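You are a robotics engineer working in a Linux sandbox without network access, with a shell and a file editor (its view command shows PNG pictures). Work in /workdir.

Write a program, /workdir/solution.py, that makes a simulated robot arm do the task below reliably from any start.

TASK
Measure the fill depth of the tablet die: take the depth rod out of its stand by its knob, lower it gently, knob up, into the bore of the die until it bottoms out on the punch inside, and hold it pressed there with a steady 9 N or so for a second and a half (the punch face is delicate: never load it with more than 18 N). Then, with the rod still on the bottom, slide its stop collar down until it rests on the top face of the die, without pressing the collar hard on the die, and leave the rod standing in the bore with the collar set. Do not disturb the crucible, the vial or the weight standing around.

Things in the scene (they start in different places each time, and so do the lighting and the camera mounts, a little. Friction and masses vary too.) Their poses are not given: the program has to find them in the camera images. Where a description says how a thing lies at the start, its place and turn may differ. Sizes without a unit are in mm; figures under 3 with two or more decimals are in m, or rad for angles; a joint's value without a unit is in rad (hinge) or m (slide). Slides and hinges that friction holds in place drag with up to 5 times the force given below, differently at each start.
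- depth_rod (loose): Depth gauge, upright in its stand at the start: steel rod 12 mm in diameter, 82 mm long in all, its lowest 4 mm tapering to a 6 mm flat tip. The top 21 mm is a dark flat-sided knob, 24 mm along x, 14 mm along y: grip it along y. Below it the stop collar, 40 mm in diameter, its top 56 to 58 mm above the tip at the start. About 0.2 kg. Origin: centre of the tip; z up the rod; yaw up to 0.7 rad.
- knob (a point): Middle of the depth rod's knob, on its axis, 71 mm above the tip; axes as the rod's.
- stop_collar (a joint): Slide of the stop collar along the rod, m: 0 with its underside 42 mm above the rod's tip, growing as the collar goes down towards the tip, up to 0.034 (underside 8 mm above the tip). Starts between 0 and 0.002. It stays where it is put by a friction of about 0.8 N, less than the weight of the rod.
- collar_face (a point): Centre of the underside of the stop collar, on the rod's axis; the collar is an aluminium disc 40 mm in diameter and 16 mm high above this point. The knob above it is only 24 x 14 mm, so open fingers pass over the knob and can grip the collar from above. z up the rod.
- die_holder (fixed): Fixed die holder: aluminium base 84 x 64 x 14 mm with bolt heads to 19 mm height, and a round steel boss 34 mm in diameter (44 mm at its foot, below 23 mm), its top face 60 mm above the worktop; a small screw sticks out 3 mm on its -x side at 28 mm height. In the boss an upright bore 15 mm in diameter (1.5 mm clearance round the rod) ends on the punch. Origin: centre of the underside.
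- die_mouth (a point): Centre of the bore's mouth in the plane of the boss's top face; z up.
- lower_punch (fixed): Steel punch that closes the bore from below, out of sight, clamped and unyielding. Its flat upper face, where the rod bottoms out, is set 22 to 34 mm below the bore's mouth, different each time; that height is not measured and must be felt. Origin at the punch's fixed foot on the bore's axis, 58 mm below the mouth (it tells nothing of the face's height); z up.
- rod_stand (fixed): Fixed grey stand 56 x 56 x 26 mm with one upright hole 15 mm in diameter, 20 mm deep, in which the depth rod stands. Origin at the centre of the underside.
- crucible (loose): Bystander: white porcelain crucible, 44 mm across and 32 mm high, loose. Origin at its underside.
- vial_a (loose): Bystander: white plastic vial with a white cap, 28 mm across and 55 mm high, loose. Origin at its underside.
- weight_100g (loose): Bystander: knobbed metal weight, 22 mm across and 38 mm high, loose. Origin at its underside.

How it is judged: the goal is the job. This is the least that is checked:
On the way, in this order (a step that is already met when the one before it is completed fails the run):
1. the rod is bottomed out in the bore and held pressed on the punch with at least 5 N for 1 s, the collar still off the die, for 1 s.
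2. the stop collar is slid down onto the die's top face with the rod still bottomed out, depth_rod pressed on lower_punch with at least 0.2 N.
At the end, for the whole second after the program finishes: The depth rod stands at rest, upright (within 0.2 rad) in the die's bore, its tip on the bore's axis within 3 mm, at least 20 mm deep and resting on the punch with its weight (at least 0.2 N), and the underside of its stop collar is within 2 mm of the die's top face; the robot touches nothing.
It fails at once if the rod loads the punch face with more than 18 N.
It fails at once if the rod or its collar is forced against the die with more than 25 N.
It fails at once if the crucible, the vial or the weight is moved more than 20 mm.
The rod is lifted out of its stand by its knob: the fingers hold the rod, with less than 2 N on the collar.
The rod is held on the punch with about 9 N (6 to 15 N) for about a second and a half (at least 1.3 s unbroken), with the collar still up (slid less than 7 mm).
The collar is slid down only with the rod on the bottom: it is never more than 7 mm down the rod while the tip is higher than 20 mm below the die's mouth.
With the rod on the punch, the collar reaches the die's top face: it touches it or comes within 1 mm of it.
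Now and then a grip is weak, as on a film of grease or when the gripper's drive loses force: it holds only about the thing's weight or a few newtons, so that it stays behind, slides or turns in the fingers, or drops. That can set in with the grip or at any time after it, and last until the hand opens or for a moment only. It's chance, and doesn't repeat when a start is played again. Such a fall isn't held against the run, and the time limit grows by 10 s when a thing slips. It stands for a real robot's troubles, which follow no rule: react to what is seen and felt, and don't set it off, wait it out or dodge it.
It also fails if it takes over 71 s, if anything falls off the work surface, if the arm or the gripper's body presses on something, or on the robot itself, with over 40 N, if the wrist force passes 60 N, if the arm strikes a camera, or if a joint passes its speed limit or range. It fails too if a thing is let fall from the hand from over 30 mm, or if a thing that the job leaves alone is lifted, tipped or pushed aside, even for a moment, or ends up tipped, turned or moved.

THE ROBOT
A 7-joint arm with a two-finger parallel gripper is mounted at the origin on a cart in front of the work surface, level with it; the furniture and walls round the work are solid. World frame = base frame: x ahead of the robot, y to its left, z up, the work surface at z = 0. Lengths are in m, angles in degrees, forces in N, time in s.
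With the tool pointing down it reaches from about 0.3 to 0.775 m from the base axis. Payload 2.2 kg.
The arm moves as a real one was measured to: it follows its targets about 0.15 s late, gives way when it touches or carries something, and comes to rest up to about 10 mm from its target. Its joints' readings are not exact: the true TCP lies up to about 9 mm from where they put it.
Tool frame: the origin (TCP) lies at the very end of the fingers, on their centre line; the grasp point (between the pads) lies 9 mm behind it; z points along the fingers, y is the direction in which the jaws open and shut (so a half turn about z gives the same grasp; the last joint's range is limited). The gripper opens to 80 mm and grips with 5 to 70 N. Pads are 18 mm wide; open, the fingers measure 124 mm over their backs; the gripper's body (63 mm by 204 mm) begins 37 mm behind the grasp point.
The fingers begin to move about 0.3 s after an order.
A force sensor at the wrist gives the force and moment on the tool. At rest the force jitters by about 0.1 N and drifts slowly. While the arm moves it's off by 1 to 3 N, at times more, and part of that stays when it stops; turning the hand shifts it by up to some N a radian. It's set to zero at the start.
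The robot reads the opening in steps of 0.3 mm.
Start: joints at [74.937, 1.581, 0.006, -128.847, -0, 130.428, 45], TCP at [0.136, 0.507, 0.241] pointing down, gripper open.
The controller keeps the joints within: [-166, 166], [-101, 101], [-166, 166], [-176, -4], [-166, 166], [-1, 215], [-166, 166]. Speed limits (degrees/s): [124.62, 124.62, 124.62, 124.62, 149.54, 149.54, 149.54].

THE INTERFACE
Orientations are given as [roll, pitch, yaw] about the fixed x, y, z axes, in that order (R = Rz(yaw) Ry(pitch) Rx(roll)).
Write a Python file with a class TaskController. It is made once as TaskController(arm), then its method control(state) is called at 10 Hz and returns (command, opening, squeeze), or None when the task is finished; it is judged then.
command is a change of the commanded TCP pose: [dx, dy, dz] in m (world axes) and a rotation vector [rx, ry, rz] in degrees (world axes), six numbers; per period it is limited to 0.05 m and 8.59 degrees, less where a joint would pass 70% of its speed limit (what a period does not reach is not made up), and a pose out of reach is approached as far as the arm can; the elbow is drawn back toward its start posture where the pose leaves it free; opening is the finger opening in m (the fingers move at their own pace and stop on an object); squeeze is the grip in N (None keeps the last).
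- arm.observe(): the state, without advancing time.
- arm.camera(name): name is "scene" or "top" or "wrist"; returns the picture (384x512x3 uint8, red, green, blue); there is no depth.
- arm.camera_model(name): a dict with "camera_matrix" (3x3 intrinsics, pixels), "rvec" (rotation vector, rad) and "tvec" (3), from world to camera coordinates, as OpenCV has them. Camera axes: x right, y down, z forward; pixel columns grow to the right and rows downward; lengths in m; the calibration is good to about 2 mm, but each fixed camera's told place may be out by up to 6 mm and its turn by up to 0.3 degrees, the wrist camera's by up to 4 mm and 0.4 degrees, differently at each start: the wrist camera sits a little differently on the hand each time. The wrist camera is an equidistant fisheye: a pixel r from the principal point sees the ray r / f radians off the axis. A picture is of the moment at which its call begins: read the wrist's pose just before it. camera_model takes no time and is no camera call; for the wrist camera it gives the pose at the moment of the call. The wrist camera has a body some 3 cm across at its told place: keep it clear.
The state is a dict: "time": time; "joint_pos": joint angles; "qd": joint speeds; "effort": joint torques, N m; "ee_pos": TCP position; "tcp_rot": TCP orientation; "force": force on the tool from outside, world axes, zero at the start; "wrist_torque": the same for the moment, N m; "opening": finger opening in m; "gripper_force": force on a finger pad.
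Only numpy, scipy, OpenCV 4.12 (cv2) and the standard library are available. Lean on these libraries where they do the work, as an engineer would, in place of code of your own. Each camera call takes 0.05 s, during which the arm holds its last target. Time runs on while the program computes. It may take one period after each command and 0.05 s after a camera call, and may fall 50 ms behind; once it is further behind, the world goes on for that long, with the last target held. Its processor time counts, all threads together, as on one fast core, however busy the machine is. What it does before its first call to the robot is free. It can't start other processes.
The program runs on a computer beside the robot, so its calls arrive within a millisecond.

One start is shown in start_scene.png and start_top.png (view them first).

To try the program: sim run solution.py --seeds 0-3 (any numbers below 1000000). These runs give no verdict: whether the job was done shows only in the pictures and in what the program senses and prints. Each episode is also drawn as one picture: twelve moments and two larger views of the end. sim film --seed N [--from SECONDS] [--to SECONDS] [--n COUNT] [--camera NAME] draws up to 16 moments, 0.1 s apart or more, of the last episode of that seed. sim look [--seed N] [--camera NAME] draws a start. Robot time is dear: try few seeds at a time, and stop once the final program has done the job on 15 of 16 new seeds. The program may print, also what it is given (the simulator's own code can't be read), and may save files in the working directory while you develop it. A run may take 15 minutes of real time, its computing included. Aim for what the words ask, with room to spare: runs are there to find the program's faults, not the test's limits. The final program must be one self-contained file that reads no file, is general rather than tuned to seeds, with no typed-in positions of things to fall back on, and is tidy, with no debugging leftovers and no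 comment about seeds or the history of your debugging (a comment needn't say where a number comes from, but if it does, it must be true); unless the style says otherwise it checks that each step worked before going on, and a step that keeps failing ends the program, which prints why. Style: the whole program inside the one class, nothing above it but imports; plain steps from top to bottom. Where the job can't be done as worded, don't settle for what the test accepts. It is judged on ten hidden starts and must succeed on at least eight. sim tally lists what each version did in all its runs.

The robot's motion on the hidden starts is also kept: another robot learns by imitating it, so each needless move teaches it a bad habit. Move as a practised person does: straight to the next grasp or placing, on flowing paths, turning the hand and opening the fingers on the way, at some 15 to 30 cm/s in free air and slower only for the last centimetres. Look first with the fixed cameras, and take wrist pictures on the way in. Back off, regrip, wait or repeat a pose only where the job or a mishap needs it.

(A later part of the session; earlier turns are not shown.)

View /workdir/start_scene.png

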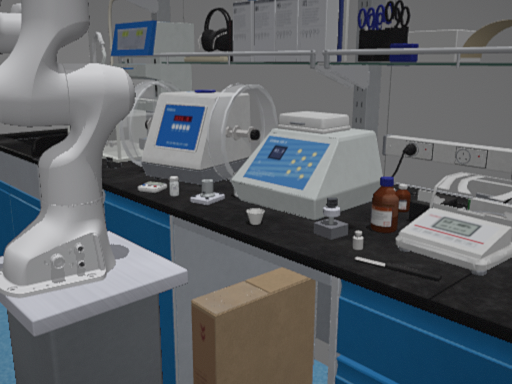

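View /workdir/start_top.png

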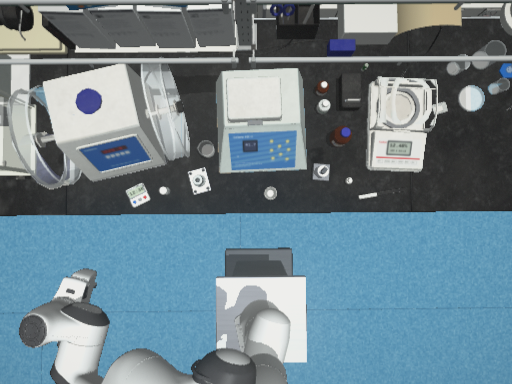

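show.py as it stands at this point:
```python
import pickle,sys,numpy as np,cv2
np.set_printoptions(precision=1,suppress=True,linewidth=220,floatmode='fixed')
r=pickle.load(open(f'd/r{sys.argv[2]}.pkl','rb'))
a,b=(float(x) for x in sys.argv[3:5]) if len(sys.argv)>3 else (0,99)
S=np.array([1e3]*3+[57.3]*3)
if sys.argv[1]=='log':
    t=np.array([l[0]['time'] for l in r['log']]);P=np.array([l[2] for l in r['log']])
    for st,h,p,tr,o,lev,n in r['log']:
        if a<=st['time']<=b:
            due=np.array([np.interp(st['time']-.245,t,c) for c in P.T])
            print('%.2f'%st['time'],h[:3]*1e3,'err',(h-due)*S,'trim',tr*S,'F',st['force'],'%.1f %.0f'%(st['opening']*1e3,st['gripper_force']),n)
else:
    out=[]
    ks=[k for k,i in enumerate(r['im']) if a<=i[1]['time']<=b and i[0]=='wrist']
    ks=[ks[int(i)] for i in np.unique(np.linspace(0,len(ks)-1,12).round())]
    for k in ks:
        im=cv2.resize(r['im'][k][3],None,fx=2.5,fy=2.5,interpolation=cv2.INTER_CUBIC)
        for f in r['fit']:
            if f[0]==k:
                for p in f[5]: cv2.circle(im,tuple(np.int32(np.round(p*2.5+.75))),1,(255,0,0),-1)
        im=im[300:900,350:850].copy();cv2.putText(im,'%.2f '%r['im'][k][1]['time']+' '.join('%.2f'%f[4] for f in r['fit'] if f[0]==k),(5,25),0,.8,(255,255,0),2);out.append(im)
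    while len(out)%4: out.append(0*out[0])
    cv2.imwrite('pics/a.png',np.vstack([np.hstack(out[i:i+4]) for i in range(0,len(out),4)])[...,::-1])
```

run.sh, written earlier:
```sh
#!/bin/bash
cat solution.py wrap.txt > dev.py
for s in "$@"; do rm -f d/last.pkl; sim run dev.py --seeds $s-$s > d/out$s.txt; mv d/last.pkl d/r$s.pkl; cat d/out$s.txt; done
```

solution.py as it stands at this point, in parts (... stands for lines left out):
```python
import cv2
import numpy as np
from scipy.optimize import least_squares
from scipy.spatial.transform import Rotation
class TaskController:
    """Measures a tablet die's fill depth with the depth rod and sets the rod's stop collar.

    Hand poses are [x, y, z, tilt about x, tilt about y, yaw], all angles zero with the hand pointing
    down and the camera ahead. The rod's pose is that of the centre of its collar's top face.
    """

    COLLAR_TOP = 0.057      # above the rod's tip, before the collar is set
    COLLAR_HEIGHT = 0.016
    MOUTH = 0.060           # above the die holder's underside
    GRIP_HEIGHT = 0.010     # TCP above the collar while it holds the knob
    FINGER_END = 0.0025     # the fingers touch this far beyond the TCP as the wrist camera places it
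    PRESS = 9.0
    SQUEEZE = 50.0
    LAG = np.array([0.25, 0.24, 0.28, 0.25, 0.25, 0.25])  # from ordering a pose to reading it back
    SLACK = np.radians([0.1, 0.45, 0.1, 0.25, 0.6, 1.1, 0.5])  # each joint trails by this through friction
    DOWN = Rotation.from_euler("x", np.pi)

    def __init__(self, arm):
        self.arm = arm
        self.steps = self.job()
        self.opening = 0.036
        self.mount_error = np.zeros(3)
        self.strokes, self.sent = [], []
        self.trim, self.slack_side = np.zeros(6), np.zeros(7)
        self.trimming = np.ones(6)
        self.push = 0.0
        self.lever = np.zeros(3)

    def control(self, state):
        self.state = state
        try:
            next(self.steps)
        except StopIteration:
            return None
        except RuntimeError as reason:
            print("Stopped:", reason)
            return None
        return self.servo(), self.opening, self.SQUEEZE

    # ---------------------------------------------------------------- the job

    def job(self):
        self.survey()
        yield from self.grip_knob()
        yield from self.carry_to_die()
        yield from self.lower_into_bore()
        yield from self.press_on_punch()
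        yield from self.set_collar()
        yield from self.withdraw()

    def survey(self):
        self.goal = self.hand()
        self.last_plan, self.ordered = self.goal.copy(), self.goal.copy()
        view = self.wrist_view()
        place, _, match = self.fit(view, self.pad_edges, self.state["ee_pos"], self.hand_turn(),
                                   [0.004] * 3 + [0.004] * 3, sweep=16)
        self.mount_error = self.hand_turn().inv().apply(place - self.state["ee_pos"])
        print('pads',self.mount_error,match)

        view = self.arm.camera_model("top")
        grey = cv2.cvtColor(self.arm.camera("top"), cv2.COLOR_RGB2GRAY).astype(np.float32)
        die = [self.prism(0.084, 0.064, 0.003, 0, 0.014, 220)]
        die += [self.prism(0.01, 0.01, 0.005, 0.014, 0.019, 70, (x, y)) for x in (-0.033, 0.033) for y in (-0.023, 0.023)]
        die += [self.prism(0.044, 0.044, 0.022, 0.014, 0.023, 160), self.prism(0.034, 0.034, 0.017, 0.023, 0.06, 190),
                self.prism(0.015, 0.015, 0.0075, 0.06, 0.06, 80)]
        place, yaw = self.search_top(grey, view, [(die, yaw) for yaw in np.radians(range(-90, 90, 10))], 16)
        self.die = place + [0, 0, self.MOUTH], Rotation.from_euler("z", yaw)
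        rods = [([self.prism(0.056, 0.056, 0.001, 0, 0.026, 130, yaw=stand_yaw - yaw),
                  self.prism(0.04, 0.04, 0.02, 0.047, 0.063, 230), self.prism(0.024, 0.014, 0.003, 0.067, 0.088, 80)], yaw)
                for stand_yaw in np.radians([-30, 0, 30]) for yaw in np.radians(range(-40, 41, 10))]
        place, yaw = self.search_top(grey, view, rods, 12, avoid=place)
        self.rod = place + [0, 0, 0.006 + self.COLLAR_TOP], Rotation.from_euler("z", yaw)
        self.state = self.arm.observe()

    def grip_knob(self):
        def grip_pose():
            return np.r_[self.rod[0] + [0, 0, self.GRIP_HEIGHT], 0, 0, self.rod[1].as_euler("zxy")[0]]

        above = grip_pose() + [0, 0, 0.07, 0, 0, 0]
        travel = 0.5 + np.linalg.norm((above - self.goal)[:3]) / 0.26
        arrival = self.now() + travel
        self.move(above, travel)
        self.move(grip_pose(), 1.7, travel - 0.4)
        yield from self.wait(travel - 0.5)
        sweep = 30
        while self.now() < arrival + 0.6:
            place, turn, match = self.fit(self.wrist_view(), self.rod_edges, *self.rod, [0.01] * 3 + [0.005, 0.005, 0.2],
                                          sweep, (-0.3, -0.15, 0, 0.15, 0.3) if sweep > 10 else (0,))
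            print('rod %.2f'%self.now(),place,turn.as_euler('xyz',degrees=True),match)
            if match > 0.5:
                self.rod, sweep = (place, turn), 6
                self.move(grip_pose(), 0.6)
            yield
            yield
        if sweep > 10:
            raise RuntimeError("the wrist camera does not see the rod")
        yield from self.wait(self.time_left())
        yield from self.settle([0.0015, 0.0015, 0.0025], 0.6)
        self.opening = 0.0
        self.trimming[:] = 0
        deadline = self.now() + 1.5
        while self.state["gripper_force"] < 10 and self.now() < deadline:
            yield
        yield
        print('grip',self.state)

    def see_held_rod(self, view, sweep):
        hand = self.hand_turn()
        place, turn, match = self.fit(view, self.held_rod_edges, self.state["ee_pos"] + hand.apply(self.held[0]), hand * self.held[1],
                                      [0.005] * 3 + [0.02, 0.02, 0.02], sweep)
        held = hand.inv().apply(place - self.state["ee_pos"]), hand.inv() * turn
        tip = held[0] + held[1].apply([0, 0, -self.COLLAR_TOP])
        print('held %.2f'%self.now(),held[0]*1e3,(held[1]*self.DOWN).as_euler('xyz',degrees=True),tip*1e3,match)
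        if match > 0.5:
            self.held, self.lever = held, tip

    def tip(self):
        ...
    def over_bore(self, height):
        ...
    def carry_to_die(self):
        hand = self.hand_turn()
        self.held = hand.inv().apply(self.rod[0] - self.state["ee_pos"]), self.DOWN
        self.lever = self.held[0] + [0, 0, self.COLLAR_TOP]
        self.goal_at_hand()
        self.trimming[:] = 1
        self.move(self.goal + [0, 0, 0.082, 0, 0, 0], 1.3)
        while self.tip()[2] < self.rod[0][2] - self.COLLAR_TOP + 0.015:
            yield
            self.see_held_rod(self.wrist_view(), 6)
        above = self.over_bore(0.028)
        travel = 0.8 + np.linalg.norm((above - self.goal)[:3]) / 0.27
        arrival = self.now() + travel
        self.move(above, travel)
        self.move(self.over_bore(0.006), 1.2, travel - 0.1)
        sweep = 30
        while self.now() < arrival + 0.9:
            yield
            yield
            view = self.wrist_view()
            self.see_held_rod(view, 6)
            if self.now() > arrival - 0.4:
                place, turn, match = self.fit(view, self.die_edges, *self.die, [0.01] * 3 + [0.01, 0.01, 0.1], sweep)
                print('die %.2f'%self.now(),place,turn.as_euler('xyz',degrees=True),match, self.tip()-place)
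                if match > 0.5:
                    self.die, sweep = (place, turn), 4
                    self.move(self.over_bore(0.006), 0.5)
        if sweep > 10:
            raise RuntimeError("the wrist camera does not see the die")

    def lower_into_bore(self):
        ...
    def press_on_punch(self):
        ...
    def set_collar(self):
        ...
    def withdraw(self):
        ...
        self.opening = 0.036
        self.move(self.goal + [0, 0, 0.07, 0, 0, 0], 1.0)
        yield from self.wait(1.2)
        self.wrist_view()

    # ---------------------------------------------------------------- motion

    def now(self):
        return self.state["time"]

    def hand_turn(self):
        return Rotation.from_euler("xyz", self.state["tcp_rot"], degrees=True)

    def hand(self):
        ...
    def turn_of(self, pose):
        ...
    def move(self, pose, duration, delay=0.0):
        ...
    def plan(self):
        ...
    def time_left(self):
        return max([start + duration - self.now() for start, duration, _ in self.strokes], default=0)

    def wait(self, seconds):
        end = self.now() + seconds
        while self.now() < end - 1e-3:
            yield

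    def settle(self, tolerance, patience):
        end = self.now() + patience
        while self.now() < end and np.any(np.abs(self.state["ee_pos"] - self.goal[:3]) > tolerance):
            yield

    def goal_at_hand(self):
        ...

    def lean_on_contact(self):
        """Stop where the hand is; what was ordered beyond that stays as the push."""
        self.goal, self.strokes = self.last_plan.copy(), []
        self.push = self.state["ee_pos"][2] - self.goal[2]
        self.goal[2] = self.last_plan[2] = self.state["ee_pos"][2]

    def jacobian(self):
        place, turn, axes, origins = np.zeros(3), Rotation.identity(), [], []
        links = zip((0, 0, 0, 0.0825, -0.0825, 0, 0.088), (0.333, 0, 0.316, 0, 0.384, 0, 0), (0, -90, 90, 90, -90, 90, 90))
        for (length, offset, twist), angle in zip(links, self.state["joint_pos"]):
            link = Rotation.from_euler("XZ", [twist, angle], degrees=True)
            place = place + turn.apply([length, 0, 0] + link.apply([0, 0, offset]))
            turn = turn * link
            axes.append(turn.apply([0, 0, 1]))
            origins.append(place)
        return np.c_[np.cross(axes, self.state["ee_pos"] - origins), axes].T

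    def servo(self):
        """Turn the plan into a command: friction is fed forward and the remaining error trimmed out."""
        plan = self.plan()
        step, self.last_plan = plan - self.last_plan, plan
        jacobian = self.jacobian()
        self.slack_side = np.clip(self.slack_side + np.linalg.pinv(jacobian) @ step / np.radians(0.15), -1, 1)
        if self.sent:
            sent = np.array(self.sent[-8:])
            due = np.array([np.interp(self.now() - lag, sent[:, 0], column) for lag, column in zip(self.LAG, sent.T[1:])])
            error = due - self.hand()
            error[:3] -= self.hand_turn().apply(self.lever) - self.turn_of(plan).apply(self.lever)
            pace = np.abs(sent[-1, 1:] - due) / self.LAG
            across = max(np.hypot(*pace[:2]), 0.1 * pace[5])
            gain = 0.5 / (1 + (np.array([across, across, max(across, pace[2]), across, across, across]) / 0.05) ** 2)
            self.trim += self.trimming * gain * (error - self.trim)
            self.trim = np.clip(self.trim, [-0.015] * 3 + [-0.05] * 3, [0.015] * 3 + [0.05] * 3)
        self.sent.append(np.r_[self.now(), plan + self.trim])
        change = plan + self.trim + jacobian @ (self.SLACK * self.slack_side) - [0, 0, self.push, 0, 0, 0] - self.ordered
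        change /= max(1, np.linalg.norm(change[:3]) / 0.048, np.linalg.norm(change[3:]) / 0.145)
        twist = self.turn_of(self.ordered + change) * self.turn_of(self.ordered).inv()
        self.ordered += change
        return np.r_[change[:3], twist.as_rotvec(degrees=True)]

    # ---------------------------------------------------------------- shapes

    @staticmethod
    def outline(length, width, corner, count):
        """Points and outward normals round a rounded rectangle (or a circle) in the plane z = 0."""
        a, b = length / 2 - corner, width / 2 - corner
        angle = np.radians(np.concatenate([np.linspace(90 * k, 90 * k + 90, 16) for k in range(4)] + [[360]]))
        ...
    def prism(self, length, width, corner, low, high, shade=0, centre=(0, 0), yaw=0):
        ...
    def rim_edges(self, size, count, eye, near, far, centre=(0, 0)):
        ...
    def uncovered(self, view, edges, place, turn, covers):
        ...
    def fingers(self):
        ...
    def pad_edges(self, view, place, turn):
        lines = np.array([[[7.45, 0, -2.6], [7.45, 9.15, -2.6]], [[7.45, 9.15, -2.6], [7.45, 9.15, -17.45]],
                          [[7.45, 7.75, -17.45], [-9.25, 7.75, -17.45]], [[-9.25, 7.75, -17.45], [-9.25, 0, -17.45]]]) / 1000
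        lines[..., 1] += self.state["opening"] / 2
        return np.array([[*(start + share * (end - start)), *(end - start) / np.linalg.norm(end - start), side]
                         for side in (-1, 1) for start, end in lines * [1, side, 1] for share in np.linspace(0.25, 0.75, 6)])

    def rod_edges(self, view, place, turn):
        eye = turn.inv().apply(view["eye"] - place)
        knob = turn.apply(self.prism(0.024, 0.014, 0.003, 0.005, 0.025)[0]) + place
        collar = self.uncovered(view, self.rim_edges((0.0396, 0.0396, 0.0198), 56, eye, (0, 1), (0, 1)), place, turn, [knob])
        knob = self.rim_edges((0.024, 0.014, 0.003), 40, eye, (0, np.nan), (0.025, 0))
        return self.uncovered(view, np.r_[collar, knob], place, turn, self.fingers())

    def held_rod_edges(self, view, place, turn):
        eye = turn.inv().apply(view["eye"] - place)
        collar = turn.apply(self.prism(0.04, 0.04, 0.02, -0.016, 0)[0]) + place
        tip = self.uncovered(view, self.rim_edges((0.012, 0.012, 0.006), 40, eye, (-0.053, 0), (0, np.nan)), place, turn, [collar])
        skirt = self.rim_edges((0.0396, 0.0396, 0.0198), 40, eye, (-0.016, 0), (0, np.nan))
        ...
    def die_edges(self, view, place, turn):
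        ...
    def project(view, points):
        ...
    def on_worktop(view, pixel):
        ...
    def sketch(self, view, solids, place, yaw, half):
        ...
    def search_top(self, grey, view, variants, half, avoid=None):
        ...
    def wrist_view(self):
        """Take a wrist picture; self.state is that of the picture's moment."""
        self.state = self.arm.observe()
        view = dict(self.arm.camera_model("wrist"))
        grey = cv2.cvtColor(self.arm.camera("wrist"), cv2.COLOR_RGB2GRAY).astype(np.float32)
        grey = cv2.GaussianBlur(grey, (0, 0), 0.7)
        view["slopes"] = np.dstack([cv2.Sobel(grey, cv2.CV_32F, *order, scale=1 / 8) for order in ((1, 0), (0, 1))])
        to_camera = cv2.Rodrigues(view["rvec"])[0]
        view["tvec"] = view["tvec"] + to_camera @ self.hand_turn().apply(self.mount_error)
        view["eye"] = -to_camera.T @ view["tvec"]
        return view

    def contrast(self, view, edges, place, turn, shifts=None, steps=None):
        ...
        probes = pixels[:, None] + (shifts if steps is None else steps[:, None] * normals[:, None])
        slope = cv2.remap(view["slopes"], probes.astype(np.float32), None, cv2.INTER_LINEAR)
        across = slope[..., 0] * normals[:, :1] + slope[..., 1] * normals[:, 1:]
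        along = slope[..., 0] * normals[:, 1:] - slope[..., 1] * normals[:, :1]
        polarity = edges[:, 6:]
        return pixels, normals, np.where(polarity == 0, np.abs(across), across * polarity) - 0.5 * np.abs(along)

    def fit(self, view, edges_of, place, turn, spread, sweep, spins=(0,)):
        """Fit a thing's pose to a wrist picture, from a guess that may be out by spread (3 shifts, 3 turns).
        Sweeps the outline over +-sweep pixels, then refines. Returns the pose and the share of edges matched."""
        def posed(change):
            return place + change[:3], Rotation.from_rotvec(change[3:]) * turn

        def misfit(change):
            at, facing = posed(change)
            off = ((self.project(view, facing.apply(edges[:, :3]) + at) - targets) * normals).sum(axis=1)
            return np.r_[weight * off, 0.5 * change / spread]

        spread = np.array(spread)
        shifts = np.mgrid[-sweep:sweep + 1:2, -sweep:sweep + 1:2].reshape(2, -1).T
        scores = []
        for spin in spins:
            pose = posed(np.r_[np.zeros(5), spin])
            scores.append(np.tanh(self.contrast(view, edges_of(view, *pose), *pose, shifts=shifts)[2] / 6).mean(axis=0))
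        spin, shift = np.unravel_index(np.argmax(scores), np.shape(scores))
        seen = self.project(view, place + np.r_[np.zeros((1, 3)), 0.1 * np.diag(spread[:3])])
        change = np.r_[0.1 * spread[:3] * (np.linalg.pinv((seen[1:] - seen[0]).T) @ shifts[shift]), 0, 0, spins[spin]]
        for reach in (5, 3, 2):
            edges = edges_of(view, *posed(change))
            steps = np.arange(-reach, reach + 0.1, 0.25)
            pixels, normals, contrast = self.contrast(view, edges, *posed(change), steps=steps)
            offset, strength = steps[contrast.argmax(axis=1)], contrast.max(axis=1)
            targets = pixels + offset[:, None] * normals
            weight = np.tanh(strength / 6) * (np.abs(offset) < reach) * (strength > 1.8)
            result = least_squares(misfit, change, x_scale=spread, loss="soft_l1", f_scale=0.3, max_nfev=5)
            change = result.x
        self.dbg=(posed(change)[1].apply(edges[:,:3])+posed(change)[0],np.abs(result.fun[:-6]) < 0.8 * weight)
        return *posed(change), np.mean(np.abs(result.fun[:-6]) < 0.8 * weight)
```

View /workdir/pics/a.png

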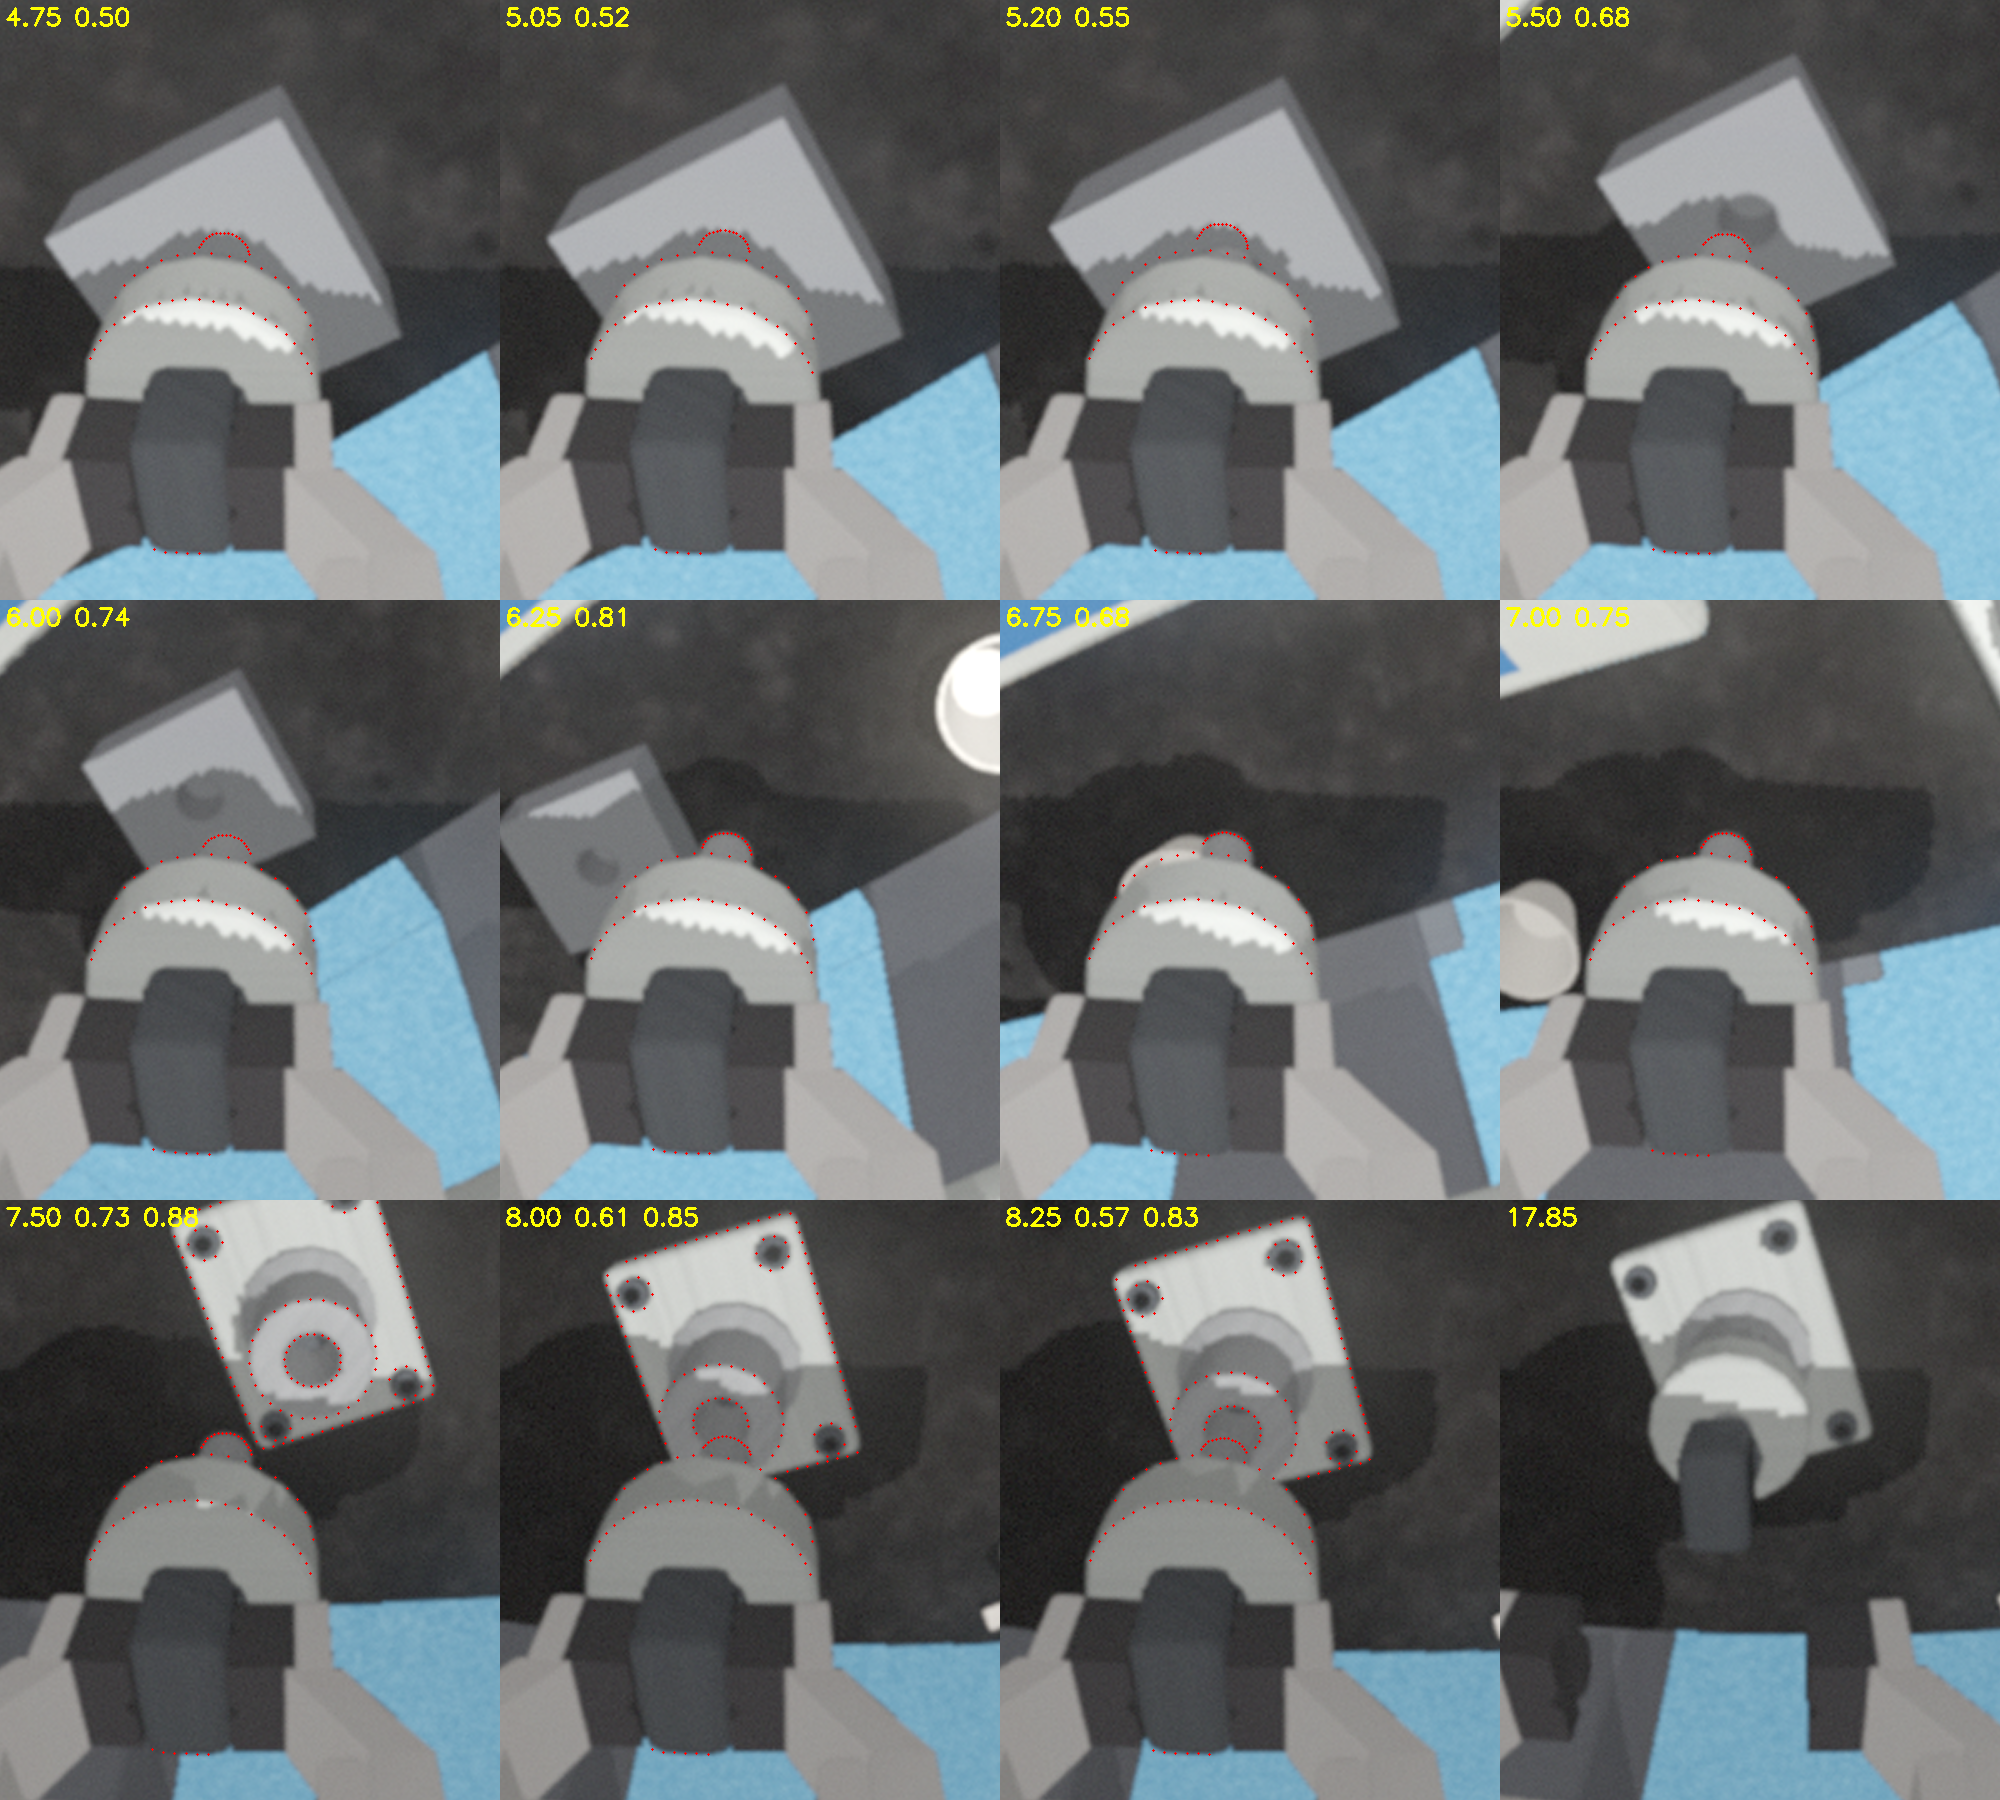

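```bash
cd /workdir; cat > reg.py <<'E'
import pickle,sys,numpy as np
from solution import TaskController as T
from scipy.optimize import least_squares
np.set_printoptions(precision=3,suppress=True,linewidth=200)
c=T(None);runs=[]
for s in sys.argv[1:]:
    r=pickle.load(open(f'd/r{s}.pkl','rb'));L=r['log'];t=np.array([l[0]['time'] for l in L])
    H=[];J=[];ok=[];P=np.array([l[2] for l in L]);O=np.array([l[4] for l in L]);side=np.zeros(7);S=[];QD=[];W=[]
    for k,l in enumerate(L):
        c.state=l[0];H.append(c.hand());J.append(c.jacobian());n=l[6]
        ok.append(t[k]>1 and any(w in n for w in('grip','carry','lift','lower')) and 'press' not in n and abs(l[0]['force'][2])<3.5 and not('lower' in n and l[0]['force'][2]>-1.3))
        W.append(float(l[0]['opening']<.016 and l[0]['force'][2]<-.8))
    J=np.array(J)
    for k in range(len(L)):
        a,b=max(k-1,0),min(k+1,len(L)-1)
        side=np.clip(side+np.linalg.pinv(J[k])@(P[k]-P[a])/np.radians(.15),-1,1);S.append(side);QD.append(np.linalg.pinv(J[k])@(P[b]-P[a])/(t[b]-t[a]))
    runs.append((t,np.array(H),J,np.array(ok),O,np.array(S),np.array(QD),np.array(W)))
def at(t,X,l): return np.array([np.interp(t-l,t,c) for c in X.T]).T
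w=np.array([1e3,1e3,1e3,100,100,30])
def res(x,mode,L=.24):
    out=[]
    for t,H,J,ok,O,S,QD,W in runs:
        e=at(t,O,L)-H;s=at(t,S,L);qd=at(t,QD,L)
        if mode=='K':
            K=np.einsum('nai,a,naj->nij',J,np.array([750.]*3+[15.]*3),J)+np.diag([40,30,50,25,35,25,10])
            dq=np.linalg.solve(K,(s*x[:7]+qd*x[7:14])[...,None])[...,0]
        else: dq=s*np.radians(x[:7])+qd*x[7:14]/10
        m=np.einsum('nai,ni->na',J,dq);m[:,2]+=W*x[14]*1e-3
        out.append(((e-m)*w)[ok])
    return np.vstack(out)
print('now',res(np.r_[np.degrees(T.SLACK),np.zeros(8)],'j').std(0))
for mode in('j','K'):
  for L in (.2,.22,.24):
    r=least_squares(lambda x:np.r_[res(x,mode,L).ravel(),x],np.zeros(15),loss='soft_l1');print(mode,L,r.x,res(r.x,mode,L).std(0))
E
python3 reg.py 1
```

```text
now [3.946 2.952 4.802 1.125 0.492 0.89 ]
j 0.2 [ 0.181  0.376  0.032  0.214  0.468  1.207  0.664 -0.24   1.565  1.328  1.414  2.53   2.101  1.189  4.754] [2.238 2.943 2.154 0.886 0.796 0.403]
j 0.22 [ 0.174  0.342  0.027  0.216  0.442  1.176  0.647 -0.454  1.407  1.119  1.23   2.405  1.908  0.987  4.577] [2.038 2.957 2.14  0.867 0.763 0.39 ]
j 0.24 [ 0.179  0.302  0.034  0.214  0.414  1.146  0.63  -0.673  1.244  0.9    1.05   2.236  1.701  0.784  4.335] [1.855 2.962 2.176 0.854 0.728 0.38 ]
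K 0.2 [ 0.541  1.158 -0.545  1.331  0.675  1.225 -0.039  6.993  8.354 33.884  2.152  1.182  1.375  3.998  4.076] [1.467 2.112 2.4   1.162 0.792 0.565]
K 0.22 [ 0.473  1.079 -0.529  1.332  0.669  1.228 -0.044  1.232  7.889 24.179  0.435  1.606  0.732  3.557  4.11 ] [1.244 2.019 2.144 1.037 0.739 0.525]
K 0.24 [ 0.252  0.992 -0.491  1.289  0.583  1.243 -0.025 -0.378  8.019  9.243 -0.692  1.637  0.537  2.907  4.204] [1.021 2.081 1.983 0.987 0.725 0.458]
```

```bash
cd /workdir; python3 - <<'E'
s=open('solution.py').read()
a=s.index("    COLLAR_TOP = 0.057");b=s.index("    # ---------------------------------------------------------------- shapes")
new='''    COLLAR_TOP = 0.057      # above the rod's tip, before the collar is set
    COLLAR_HEIGHT = 0.016
    MOUTH = 0.060           # above the die holder's underside
    GRIP_HEIGHT = 0.0105    # TCP above the collar while it holds the knob
    FINGER_END = 0.0035     # the fingers touch this far beyond the TCP as the wrist camera places it
    OPEN = 0.036            # clears the knob
    PRESS = 9.0
    SQUEEZE = 50.0
    LAG = 0.24              # from ordering a pose to reading it back
    SLACK = np.radians([0.15, 0.35, 0.05, 0.2, 0.45, 1.1, 0.6])  # each joint trails by this through friction,
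    DRAG = np.array([0, 0.1, 0, 0.08, 0.15, 0.14, 0.07])         # and by this many seconds of its speed
    DOWN = Rotation.from_euler("x", np.pi)

    def __init__(self, arm):
        self.arm = arm
        self.steps = self.job()
        self.opening = self.OPEN
        self.mount_error = np.zeros(3)              # of the wrist camera, in the tool frame
        self.held, self.lever = None, np.zeros(3)   # the rod's pose and its tip, in the tool frame
        self.strokes, self.sent = [], []
        self.trim, self.slack_side = np.zeros(6), np.zeros(7)
        self.trimming = np.ones(6)                  # the axes on which position errors are trimmed out
        self.push = 0.0                             # how far below the plan the hand is ordered, to press
        self.looked_at = -1.0

    def control(self, state):
        self.state = state
        try:
            next(self.steps)
        except StopIteration:
            return None
        except RuntimeError as reason:
            print("Stopped:", reason)
            return None
        self.state = self.arm.observe()
        return self.servo(), self.opening, self.SQUEEZE

    # ---------------------------------------------------------------- the job

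    def job(self):
        self.survey()
        yield from self.approach_knob()
        for _ in range(5):
            done = yield from self.grip_knob()
            if done and not self.rod_in_die():
                done = (yield from self.lift_from_stand()) and (yield from self.carry_to_die())
            done = done and (yield from self.lower_onto_punch()) and (yield from self.press_on_punch())
            if done:
                break
            print(f"The grip did not hold at {self.now():.1f} s; taking the rod again.")
            yield from self.let_go()
            yield from self.return_to_knob()
        else:
            raise RuntimeError("the grip on the knob keeps failing")
        yield from self.let_go()
        yield from self.set_collar()
        yield from self.withdraw()

''' + s[s.index("    def survey(self):"):s.index("    def grip_knob(self):")] + '''    def approach_knob(self):
        """Fly over the rod and come down round its knob, correcting from wrist pictures on the way."""
        above = self.knob_pose() + [0, 0, 0.07, 0, 0, 0]
        travel = 0.5 + np.linalg.norm((above - self.goal)[:3]) / 0.26
        arrival = self.now() + travel
        self.move(above, travel)
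        self.move(self.knob_pose(), 1.6, travel - 0.4)
        yield from self.wait(travel - 0.5)
        seen = False
        while self.now() < arrival + 0.5:
            if self.picture_due() and self.see_standing_rod(self.wrist_view(), self.rod, wide=not seen):
                seen = True
                self.move(self.knob_pose(), 0.6)
            yield
        if not seen:
            raise RuntimeError("the wrist camera does not see the rod in its stand")
        self.stand = self.rod

    def grip_knob(self):
        deadline = self.now() + self.time_left() + 1.0
        while self.time_left() > 0.05 or np.any(np.abs(self.hand() - self.goal)[:3] > [0.002, 0.002, 0.004]):
            if self.now() > deadline:
                break
            yield
        self.opening = 0.0
        deadline = self.now() + 1.0
        while self.state["opening"] > 0.016 and self.now() < deadline:
            self.trimming[:] = self.state["opening"] > 0.022
            yield
        self.trimming[:] = 0
        self.unloaded = self.state["force"].copy()
        hand = self.hand_turn().inv()
        self.hold((hand.apply(self.rod[0] - self.state["ee_pos"]), self.DOWN), 0)
        yield
        self.watch_rod()
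        return self.holding()

    def lift_from_stand(self):
        """Draw the rod straight up. If it slides in the fingers while still in its hole, put it back."""
        self.stop_here()
        self.trim[2] += 0.002  # the rod's weight
        self.trimming[:] = 1, 1, 0, 1, 1, 1
        seat, grip = self.tip(), self.held[0]
        self.move(self.goal + [0, 0, 0.08, 0, 0, 0], 1.2)
        deadline = self.now() + 2.0
        while self.tip()[2] < seat[2] + 0.012:
            yield
            self.watch_rod(every=0)
            if not self.holding() or self.held[0][2] - grip[2] > 0.003:
                break
            if self.now() > deadline:
                raise RuntimeError("the rod does not come out of its stand")
        else:
            return True
        self.stop_here()
        deadline = self.now() + 2.0
        while self.holding() and self.tip()[2] > seat[2] + 0.003 and self.now() < deadline:
            self.move(np.r_[seat - self.hand_turn().apply(self.lever), self.goal[3:]], 0.6)
            yield
            self.watch_rod(every=0)
        return False

    def carry_to_die(self):
        """Carry the rod over the die and bring its tip down to the mouth, watching both on the way."""
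        self.trimming[:] = 1
        above = self.bore_pose(0.026)
        travel = 0.7 + np.linalg.norm((above - self.goal)[:3]) / 0.28
        arrival = self.now() + travel
        self.move(above, travel)
        self.move(self.bore_pose(0.005), 0.9, travel - 0.2)
        seen = False
        while self.time_left() > 0 and self.now() < arrival + 0.7:
            yield
            view = self.watch_rod()
            if not self.holding():
                return False
            if view:
                seen = self.now() > arrival - 0.5 and self.see_die(view, wide=not seen) or seen
                self.move(self.bore_pose(0.005), 0.5)
        if not seen:
            raise RuntimeError("the wrist camera does not see the die")
        return True

    def lower_onto_punch(self):
        """Lower the rod until it bottoms out. If it lands on the die's face, lift it, look and try again."""
        for _ in range(3):
            yield from self.line_up()
            yield from self.feel_down()
            if not self.holding():
                return False
            if self.depth() > 0.017:
                return True
            print(f"The rod met the die {1000 * self.depth():.0f} mm down; lining up again.")
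            self.stop_here()
            self.trimming[:] = 1
            self.move(self.bore_pose(0.015), 0.8)
            yield from self.wait(1.0)
            self.see_die(self.watch_rod(every=0), wide=True)
            self.move(self.bore_pose(0.005), 0.6)
            yield from self.wait(0.6)
        raise RuntimeError("the rod does not go into the bore")

    def line_up(self):
        deadline = self.now() + 1.5
        while self.depth() < 0 and np.hypot(*(self.tip() - self.die[0])[:2]) > 0.002 and self.now() < deadline:
            yield

    def feel_down(self):
        grip, last = self.held[0], self.now()
        while self.holding() and self.held[0][2] > grip[2] - 0.003:
            depth = self.depth()
            if depth < -0.002:
                self.unloaded += 0.5 * (self.state["force"] - self.unloaded)
            force = self.state["force"] - self.unloaded
            print('in %.2f'%self.now(),(self.tip()-self.die[0])*1e3,force)
            if force[2] > (1.8 if depth > 0.019 else 5.0):
                return
            if depth > 0.042:
                raise RuntimeError("the rod finds no bottom in the bore")
            self.trimming[2] = 0
            self.trimming[[0, 1, 3, 4, 5]] = np.linalg.norm(force) < 1.5
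            period, last = max(self.now() - last, 0.1), self.now()
            self.goal[:2] += period * 0.003 * (force[:2] - np.clip(force[:2], -1, 1))
            self.goal[2] -= period * (0.02 if depth < 0.013 and force[2] < 1.5 else 0.01)
            yield
            self.watch_rod()

    def press_on_punch(self):
        """Hold the force on the punch; gives up if the fingers slide down the knob."""
        self.lean_on_contact()
        grip, since = self.held[0], self.now()
        deadline = self.now() + 8.0
        while self.now() - since < 1.4:
            yield
            self.watch_rod()
            if not self.holding() or self.held[0][2] < min(grip[2], self.GRIP_HEIGHT) - 0.003:
                return False
            force = self.state["force"][2] - self.unloaded[2]
            print('press %.2f'%self.now(),(self.tip()-self.die[0])*1e3,self.state["force"]-self.unloaded)
            self.push += np.clip(0.0002 * (self.PRESS - 0.3 - force), -0.002, 0.0012)
            if force < 7.0:
                since = self.now()
            if self.now() > deadline or self.depth() > 0.042:
                raise RuntimeError("the force on the punch does not build up")
        print(f"Bottomed out about {1000 * self.depth():.0f} mm below the mouth and held at {force:.1f} N.")
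        return True

    def let_go(self):
        """Take the load off the rod and open the fingers just clear of the knob."""
        hand = self.hand_turn()
        self.rod = self.state["ee_pos"] + hand.apply(self.held[0]), hand * self.held[1]
        self.stop_here()
        self.held, self.lever, self.opening = None, np.zeros(3), 0.024
        deadline = self.now() + 1.0
        while self.state["opening"] < 0.016 and self.now() < deadline:
            self.push *= 0.4
            yield
        self.push = 0.0

    def return_to_knob(self):
        """Find the rod again, in the die or in its stand, and put the open fingers round its knob."""
        self.opening = self.OPEN
        self.trimming[:] = 1
        yield from self.wait(0.2)
        yaw = Rotation.from_euler("z", self.hand()[5])
        homes = [(self.die[0] + [0, 0, self.COLLAR_TOP - 0.028], yaw), (self.stand[0], yaw)]
        place, turn = min(homes, key=lambda home: np.linalg.norm(home[0] - self.rod[0]))
        if np.hypot(*(place - self.rod[0])[:2]) < 0.02 and self.see_standing_rod(self.wrist_view(), (place, turn), wide=True):
            self.move(self.knob_pose(), 0.4 + np.linalg.norm((self.knob_pose() - self.goal)[:3]) / 0.08)
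        else:
            raise RuntimeError("the rod has dropped and stands neither in the die nor in its stand")

    def set_collar(self):
        """Push the collar down with the fingertips, either side of the knob, until it stops on the die."""
        seat = self.die[0][2] + self.COLLAR_HEIGHT + self.FINGER_END
        self.trimming[:] = 1, 1, 0, 1, 1, 1
        self.move(np.r_[self.goal[:2], seat + 0.001, 0, 0, self.goal[5]], 0.3 + (self.goal[2] - seat) / 0.025)
        yield
        unloaded, drag, last = self.state["force"][2], 0.0, self.state["ee_pos"][2]
        while True:
            yield
            height, force = self.state["ee_pos"][2], self.state["force"][2] - unloaded
            print('collar %.2f %.1f %.2f %.2f'%(self.now(),(height-seat)*1e3,force,drag),(self.state['ee_pos']-self.die[0])[:2]*1e3)
            if last - height > 0.0003:
                drag = force
            elif height < seat + 0.0035 and force > drag + 1.5:
                break
            if force > 10.0 or height < seat - 0.005:
                self.stop_here()
                yield from self.withdraw()
                raise RuntimeError("the collar does not stop on the die's face")
            if self.time_left() < 0.2:
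                self.goal[2] -= 0.0007
            last = height
        self.lean_on_contact()
        yield from self.wait(0.2)

    def withdraw(self):
        self.push, self.opening = 0.0, self.OPEN
        self.trimming[:] = 1, 1, 0, 1, 1, 1
        self.move(self.goal + [0, 0, 0.07, 0, 0, 0], 1.0)
        yield from self.wait(1.2)
        view = self.wrist_view()
        self.see_die(view, False)
        place, turn, match = self.fit(view, self.collar_edges, self.die[0] + [0, 0, self.COLLAR_HEIGHT], self.die[1], [0.002,0.002,0.005] + [0.02] * 3, 10)
        print('final',(place-self.die[0])*1e3,(turn*self.die[1].inv()).as_euler('xyz',degrees=True),match)

    # ---------------------------------------------------------------- keeping track of the rod and the die

    def knob_pose(self):
        place, turn = self.rod
        return np.r_[place + turn.apply([0, 0, self.GRIP_HEIGHT]), 0, 0, turn.as_euler("zxy")[0]]

    def bore_pose(self, height):
        """The hand pose that has the held rod upright with its tip this high over the mouth."""
        axis = self.DOWN.apply(self.held[1].apply([0, 0, 1]))
        pose = np.r_[0, 0, 0, 0, -np.arctan2(axis[0], axis[2]), 0]
        pose[:3] = self.die[0] + [0, 0, height] - self.turn_of(pose).apply(self.lever)
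        return pose

    def tip(self):
        return self.state["ee_pos"] + self.hand_turn().apply(self.lever)

    def depth(self):
        return self.die[0][2] - self.tip()[2]

    def rod_in_die(self):
        return np.hypot(*(self.rod[0] - self.die[0])[:2]) < 0.02

    def holding(self):
        return self.state["opening"] > 0.009

    def hold(self, pose, match):
        self.held, self.held_match = pose, match
        self.lever = pose[0] + pose[1].apply([0, 0, -self.COLLAR_TOP])

    def picture_due(self, every=0.24):
        return self.now() - self.looked_at >= every

    def see_standing_rod(self, view, guess, wide):
        tries = [np.r_[np.zeros(5), spin] for spin in (-0.3, -0.15, 0, 0.15, 0.3)] if wide else [np.zeros(6)]
        place, turn, match = self.fit(view, self.rod_edges, *guess, [0.01] * 3 + [0.005, 0.005, 0.2], 30 if wide else 6, tries)
        print('rod %.2f'%self.now(),place,turn.as_euler('xyz',degrees=True),'%.2f'%match)
        if match > 0.55:
            self.rod = place, turn
        return match > 0.55

    def see_die(self, view, wide):
        place, turn, match = self.fit(view, self.die_edges, *self.die, [0.01] * 5 + [0.1], 30 if wide else 4)
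        print('die %.2f'%self.now(),place,turn.as_euler('xyz',degrees=True),'%.2f'%match, self.tip()-place)
        if match > 0.55:
            self.die = place, turn
        return match > 0.55

    def watch_rod(self, every=0.24):
        """Measure the rod's pose in the fingers if a picture is due, and return the picture. The clearest
        measurement is kept until the rod is seen to have moved."""
        if not self.picture_due(every):
            return None
        view, hand = self.wrist_view(), self.hand_turn()
        guess = self.state["ee_pos"] + hand.apply(self.held[0]), hand * self.held[1]
        spread = [0.003, 0.003, 0.005, 0.02, 0.02, 0.02]
        place, turn, match = self.fit(view, self.held_rod_edges, *guess, spread, 4)
        if match < 0.45 and self.holding():
            pitches = [Rotation.from_rotvec(hand.apply([0, angle, 0])) for angle in np.radians(range(-21, 22, 7))]
            to_collar = hand.apply(self.held[0] + [0, 0, 0.005])
            tries = [np.r_[pitch.apply(to_collar) - to_collar - [0, 0, slide], pitch.as_rotvec()]
                     for pitch in pitches for slide in (-0.005, 0, 0.005, 0.01)]
            place, turn, match = max((place, turn, match), self.fit(view, self.held_rod_edges, *guess, spread, 6, tries), key=lambda found: found[2])
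        moved = np.linalg.norm(place - guess[0]) > 0.002 or (turn * guess[1].inv()).magnitude() > 0.05
        if match > 0.45 and (moved or match > self.held_match):
            self.hold((hand.inv().apply(place - self.state["ee_pos"]), hand.inv() * turn), match)
        print('held %.2f'%self.now(),hand.inv().apply(place - self.state["ee_pos"])*1e3,(hand.inv() * turn*self.DOWN).as_euler('xyz',degrees=True),'%.2f'%match,moved,self.lever*1e3)
        return view

    # ---------------------------------------------------------------- motion

''' + s[s.index("    def now(self):"):s.index("    def settle(self")] + '''    def stop_here(self):
        """Drop the strokes under way and make the hand's present pose the goal."""
        self.strokes, self.goal = [], self.hand()
        self.last_plan = self.goal.copy()

    def lean_on_contact(self):
        """Stop on a contact; what was ordered beyond it stays as the push."""
        self.strokes, self.goal = [], self.last_plan.copy()
        self.trimming[:] = 0
        self.push = self.state["ee_pos"][2] - self.goal[2]
        self.goal[2] = self.last_plan[2] = self.state["ee_pos"][2]

''' + s[s.index("    def jacobian(self):"):s.index("    def servo(self):")] + '''    def servo(self):
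        """Turn the plan into a command: friction is fed forward and the remaining error trimmed out."""
        plan, jacobian = self.plan(), self.jacobian()
        joint_step, self.last_plan = np.linalg.pinv(jacobian) @ (plan - self.last_plan), plan
        self.slack_side = np.clip(self.slack_side + joint_step / np.radians(0.15), -1, 1)
        trail = self.SLACK * self.slack_side
        if self.sent:
            sent = np.array(self.sent[-8:])
            trail += self.DRAG * joint_step / (self.now() - sent[-1, 0])
            due = np.array([np.interp(self.now() - self.LAG, sent[:, 0], column) for column in sent.T[1:]])
            error = due - self.hand()
            error[:3] -= self.hand_turn().apply(self.lever) - self.turn_of(plan).apply(self.lever)
            pace = np.abs(sent[-1, 1:] - due) / self.LAG
            paces = np.full(6, max(np.hypot(*pace[:2]), 0.1 * pace[5]))
            paces[2] = max(paces[2], pace[2])
            self.trim += self.trimming * 0.5 / (1 + (paces / 0.05) ** 2) * (error - self.trim)
            self.trim = np.clip(self.trim, [-0.015] * 3 + [-0.05] * 3, [0.015] * 3 + [0.05] * 3)
        self.sent.append(np.r_[self.now(), plan + self.trim])
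        change = plan + self.trim + jacobian @ trail - [0, 0, self.push, 0, 0, 0] - self.ordered
        change /= max(1, np.linalg.norm(change[:3]) / 0.048, np.linalg.norm(change[3:]) / 0.145)
        twist = self.turn_of(self.ordered + change) * self.turn_of(self.ordered).inv()
        self.ordered += change
        return np.r_[change[:3], twist.as_rotvec(degrees=True)]

'''
s=s[:a]+new+s[b:]
s=s.replace('''    def rod_edges(self, view, place, turn):
        eye = turn.inv().apply(view["eye"] - place)
        knob = turn.apply(self.prism(0.024, 0.014, 0.003, 0.005, 0.025)[0]) + place
        collar = self.uncovered(view, self.rim_edges((0.0396, 0.0396, 0.0198), 56, eye, (0, 1), (0, 1)), place, turn, [knob])
        knob = self.rim_edges((0.024, 0.014, 0.003), 40, eye, (0, np.nan), (0.025, 0))
        return self.uncovered(view, np.r_[collar, knob], place, turn, self.fingers())
''','''    def collar_edges(self, view, place, turn):
        eye = turn.inv().apply(view["eye"] - place)
        knob = turn.apply(self.prism(0.024, 0.014, 0.003, 0.005, 0.025)[0]) + place
        top = self.rim_edges((0.0396, 0.0396, 0.0198), 56, eye, (0, 1), (0, 1))
        return self.uncovered(view, top, place, turn, [knob] + self.fingers())

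    def rod_edges(self, view, place, turn):
        knob = self.rim_edges((0.024, 0.014, 0.003), 40, turn.inv().apply(view["eye"] - place), (0, np.nan), (0.025, 0))
        return np.r_[self.collar_edges(view, place, turn), self.uncovered(view, knob, place, turn, self.fingers())]
''')
s=s.replace('''        hand = self.hand_turn()
        rod = [(hand * self.held[1]).apply(solid[0]) + hand.apply(self.held[0]) + self.state["ee_pos"]
               for solid in (self.prism(0.04, 0.04, 0.02, -0.016, 0), self.prism(0.012, 0.012, 0.006, -0.054, 0))]
        return self.uncovered(view, edges, place, turn, rod + self.fingers())
''','''        covers = self.fingers()
        if self.held:
            covers += [self.hand_turn().apply(self.held[1].apply(solid[0]) + self.held[0]) + self.state["ee_pos"]
                       for solid in (self.prism(0.04, 0.04, 0.02, -0.016, 0), self.prism(0.012, 0.012, 0.006, -0.054, 0))]
        return self.uncovered(view, edges, place, turn, covers)
''')
s=s.replace("        view = dict(self.arm.camera_model(\"wrist\"))","        self.looked_at = self.now()\n        view = dict(self.arm.camera_model(\"wrist\"))")
s=s.replace("spins=(0,)):","tries=(np.zeros(6),)):").replace("""        for spin in spins:
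            pose = posed(np.r_[np.zeros(5), spin])
""","""        for pose in map(posed, tries):
""").replace("spin, shift = np.unravel","best, shift = np.unravel").replace("change = np.r_[0.1 * spread[:3] * (np.linalg.pinv((seen[1:] - seen[0]).T) @ shifts[shift]), 0, 0, spins[spin]]","change = tries[best] + np.r_[0.1 * spread[:3] * (np.linalg.pinv((seen[1:] - seen[0]).T) @ shifts[shift]), 0, 0, 0]")
s=s.replace("0.5 * change / spread]","0.5 * (change - tries[best]) / spread]")
import re
s=re.sub(r"        self.dbg=.*\n","",s)
s=s.replace('''        self.stop_here()
        self.trim[2] += 0.002''','''        self.trim += self.goal - self.hand()
        self.stop_here()
        self.trim[2] += 0.002''')
open('solution.py','w').write(s)
E
./run.sh 0;python3 show.py log 0 2 10; python3 show.py im 0 2 30
```

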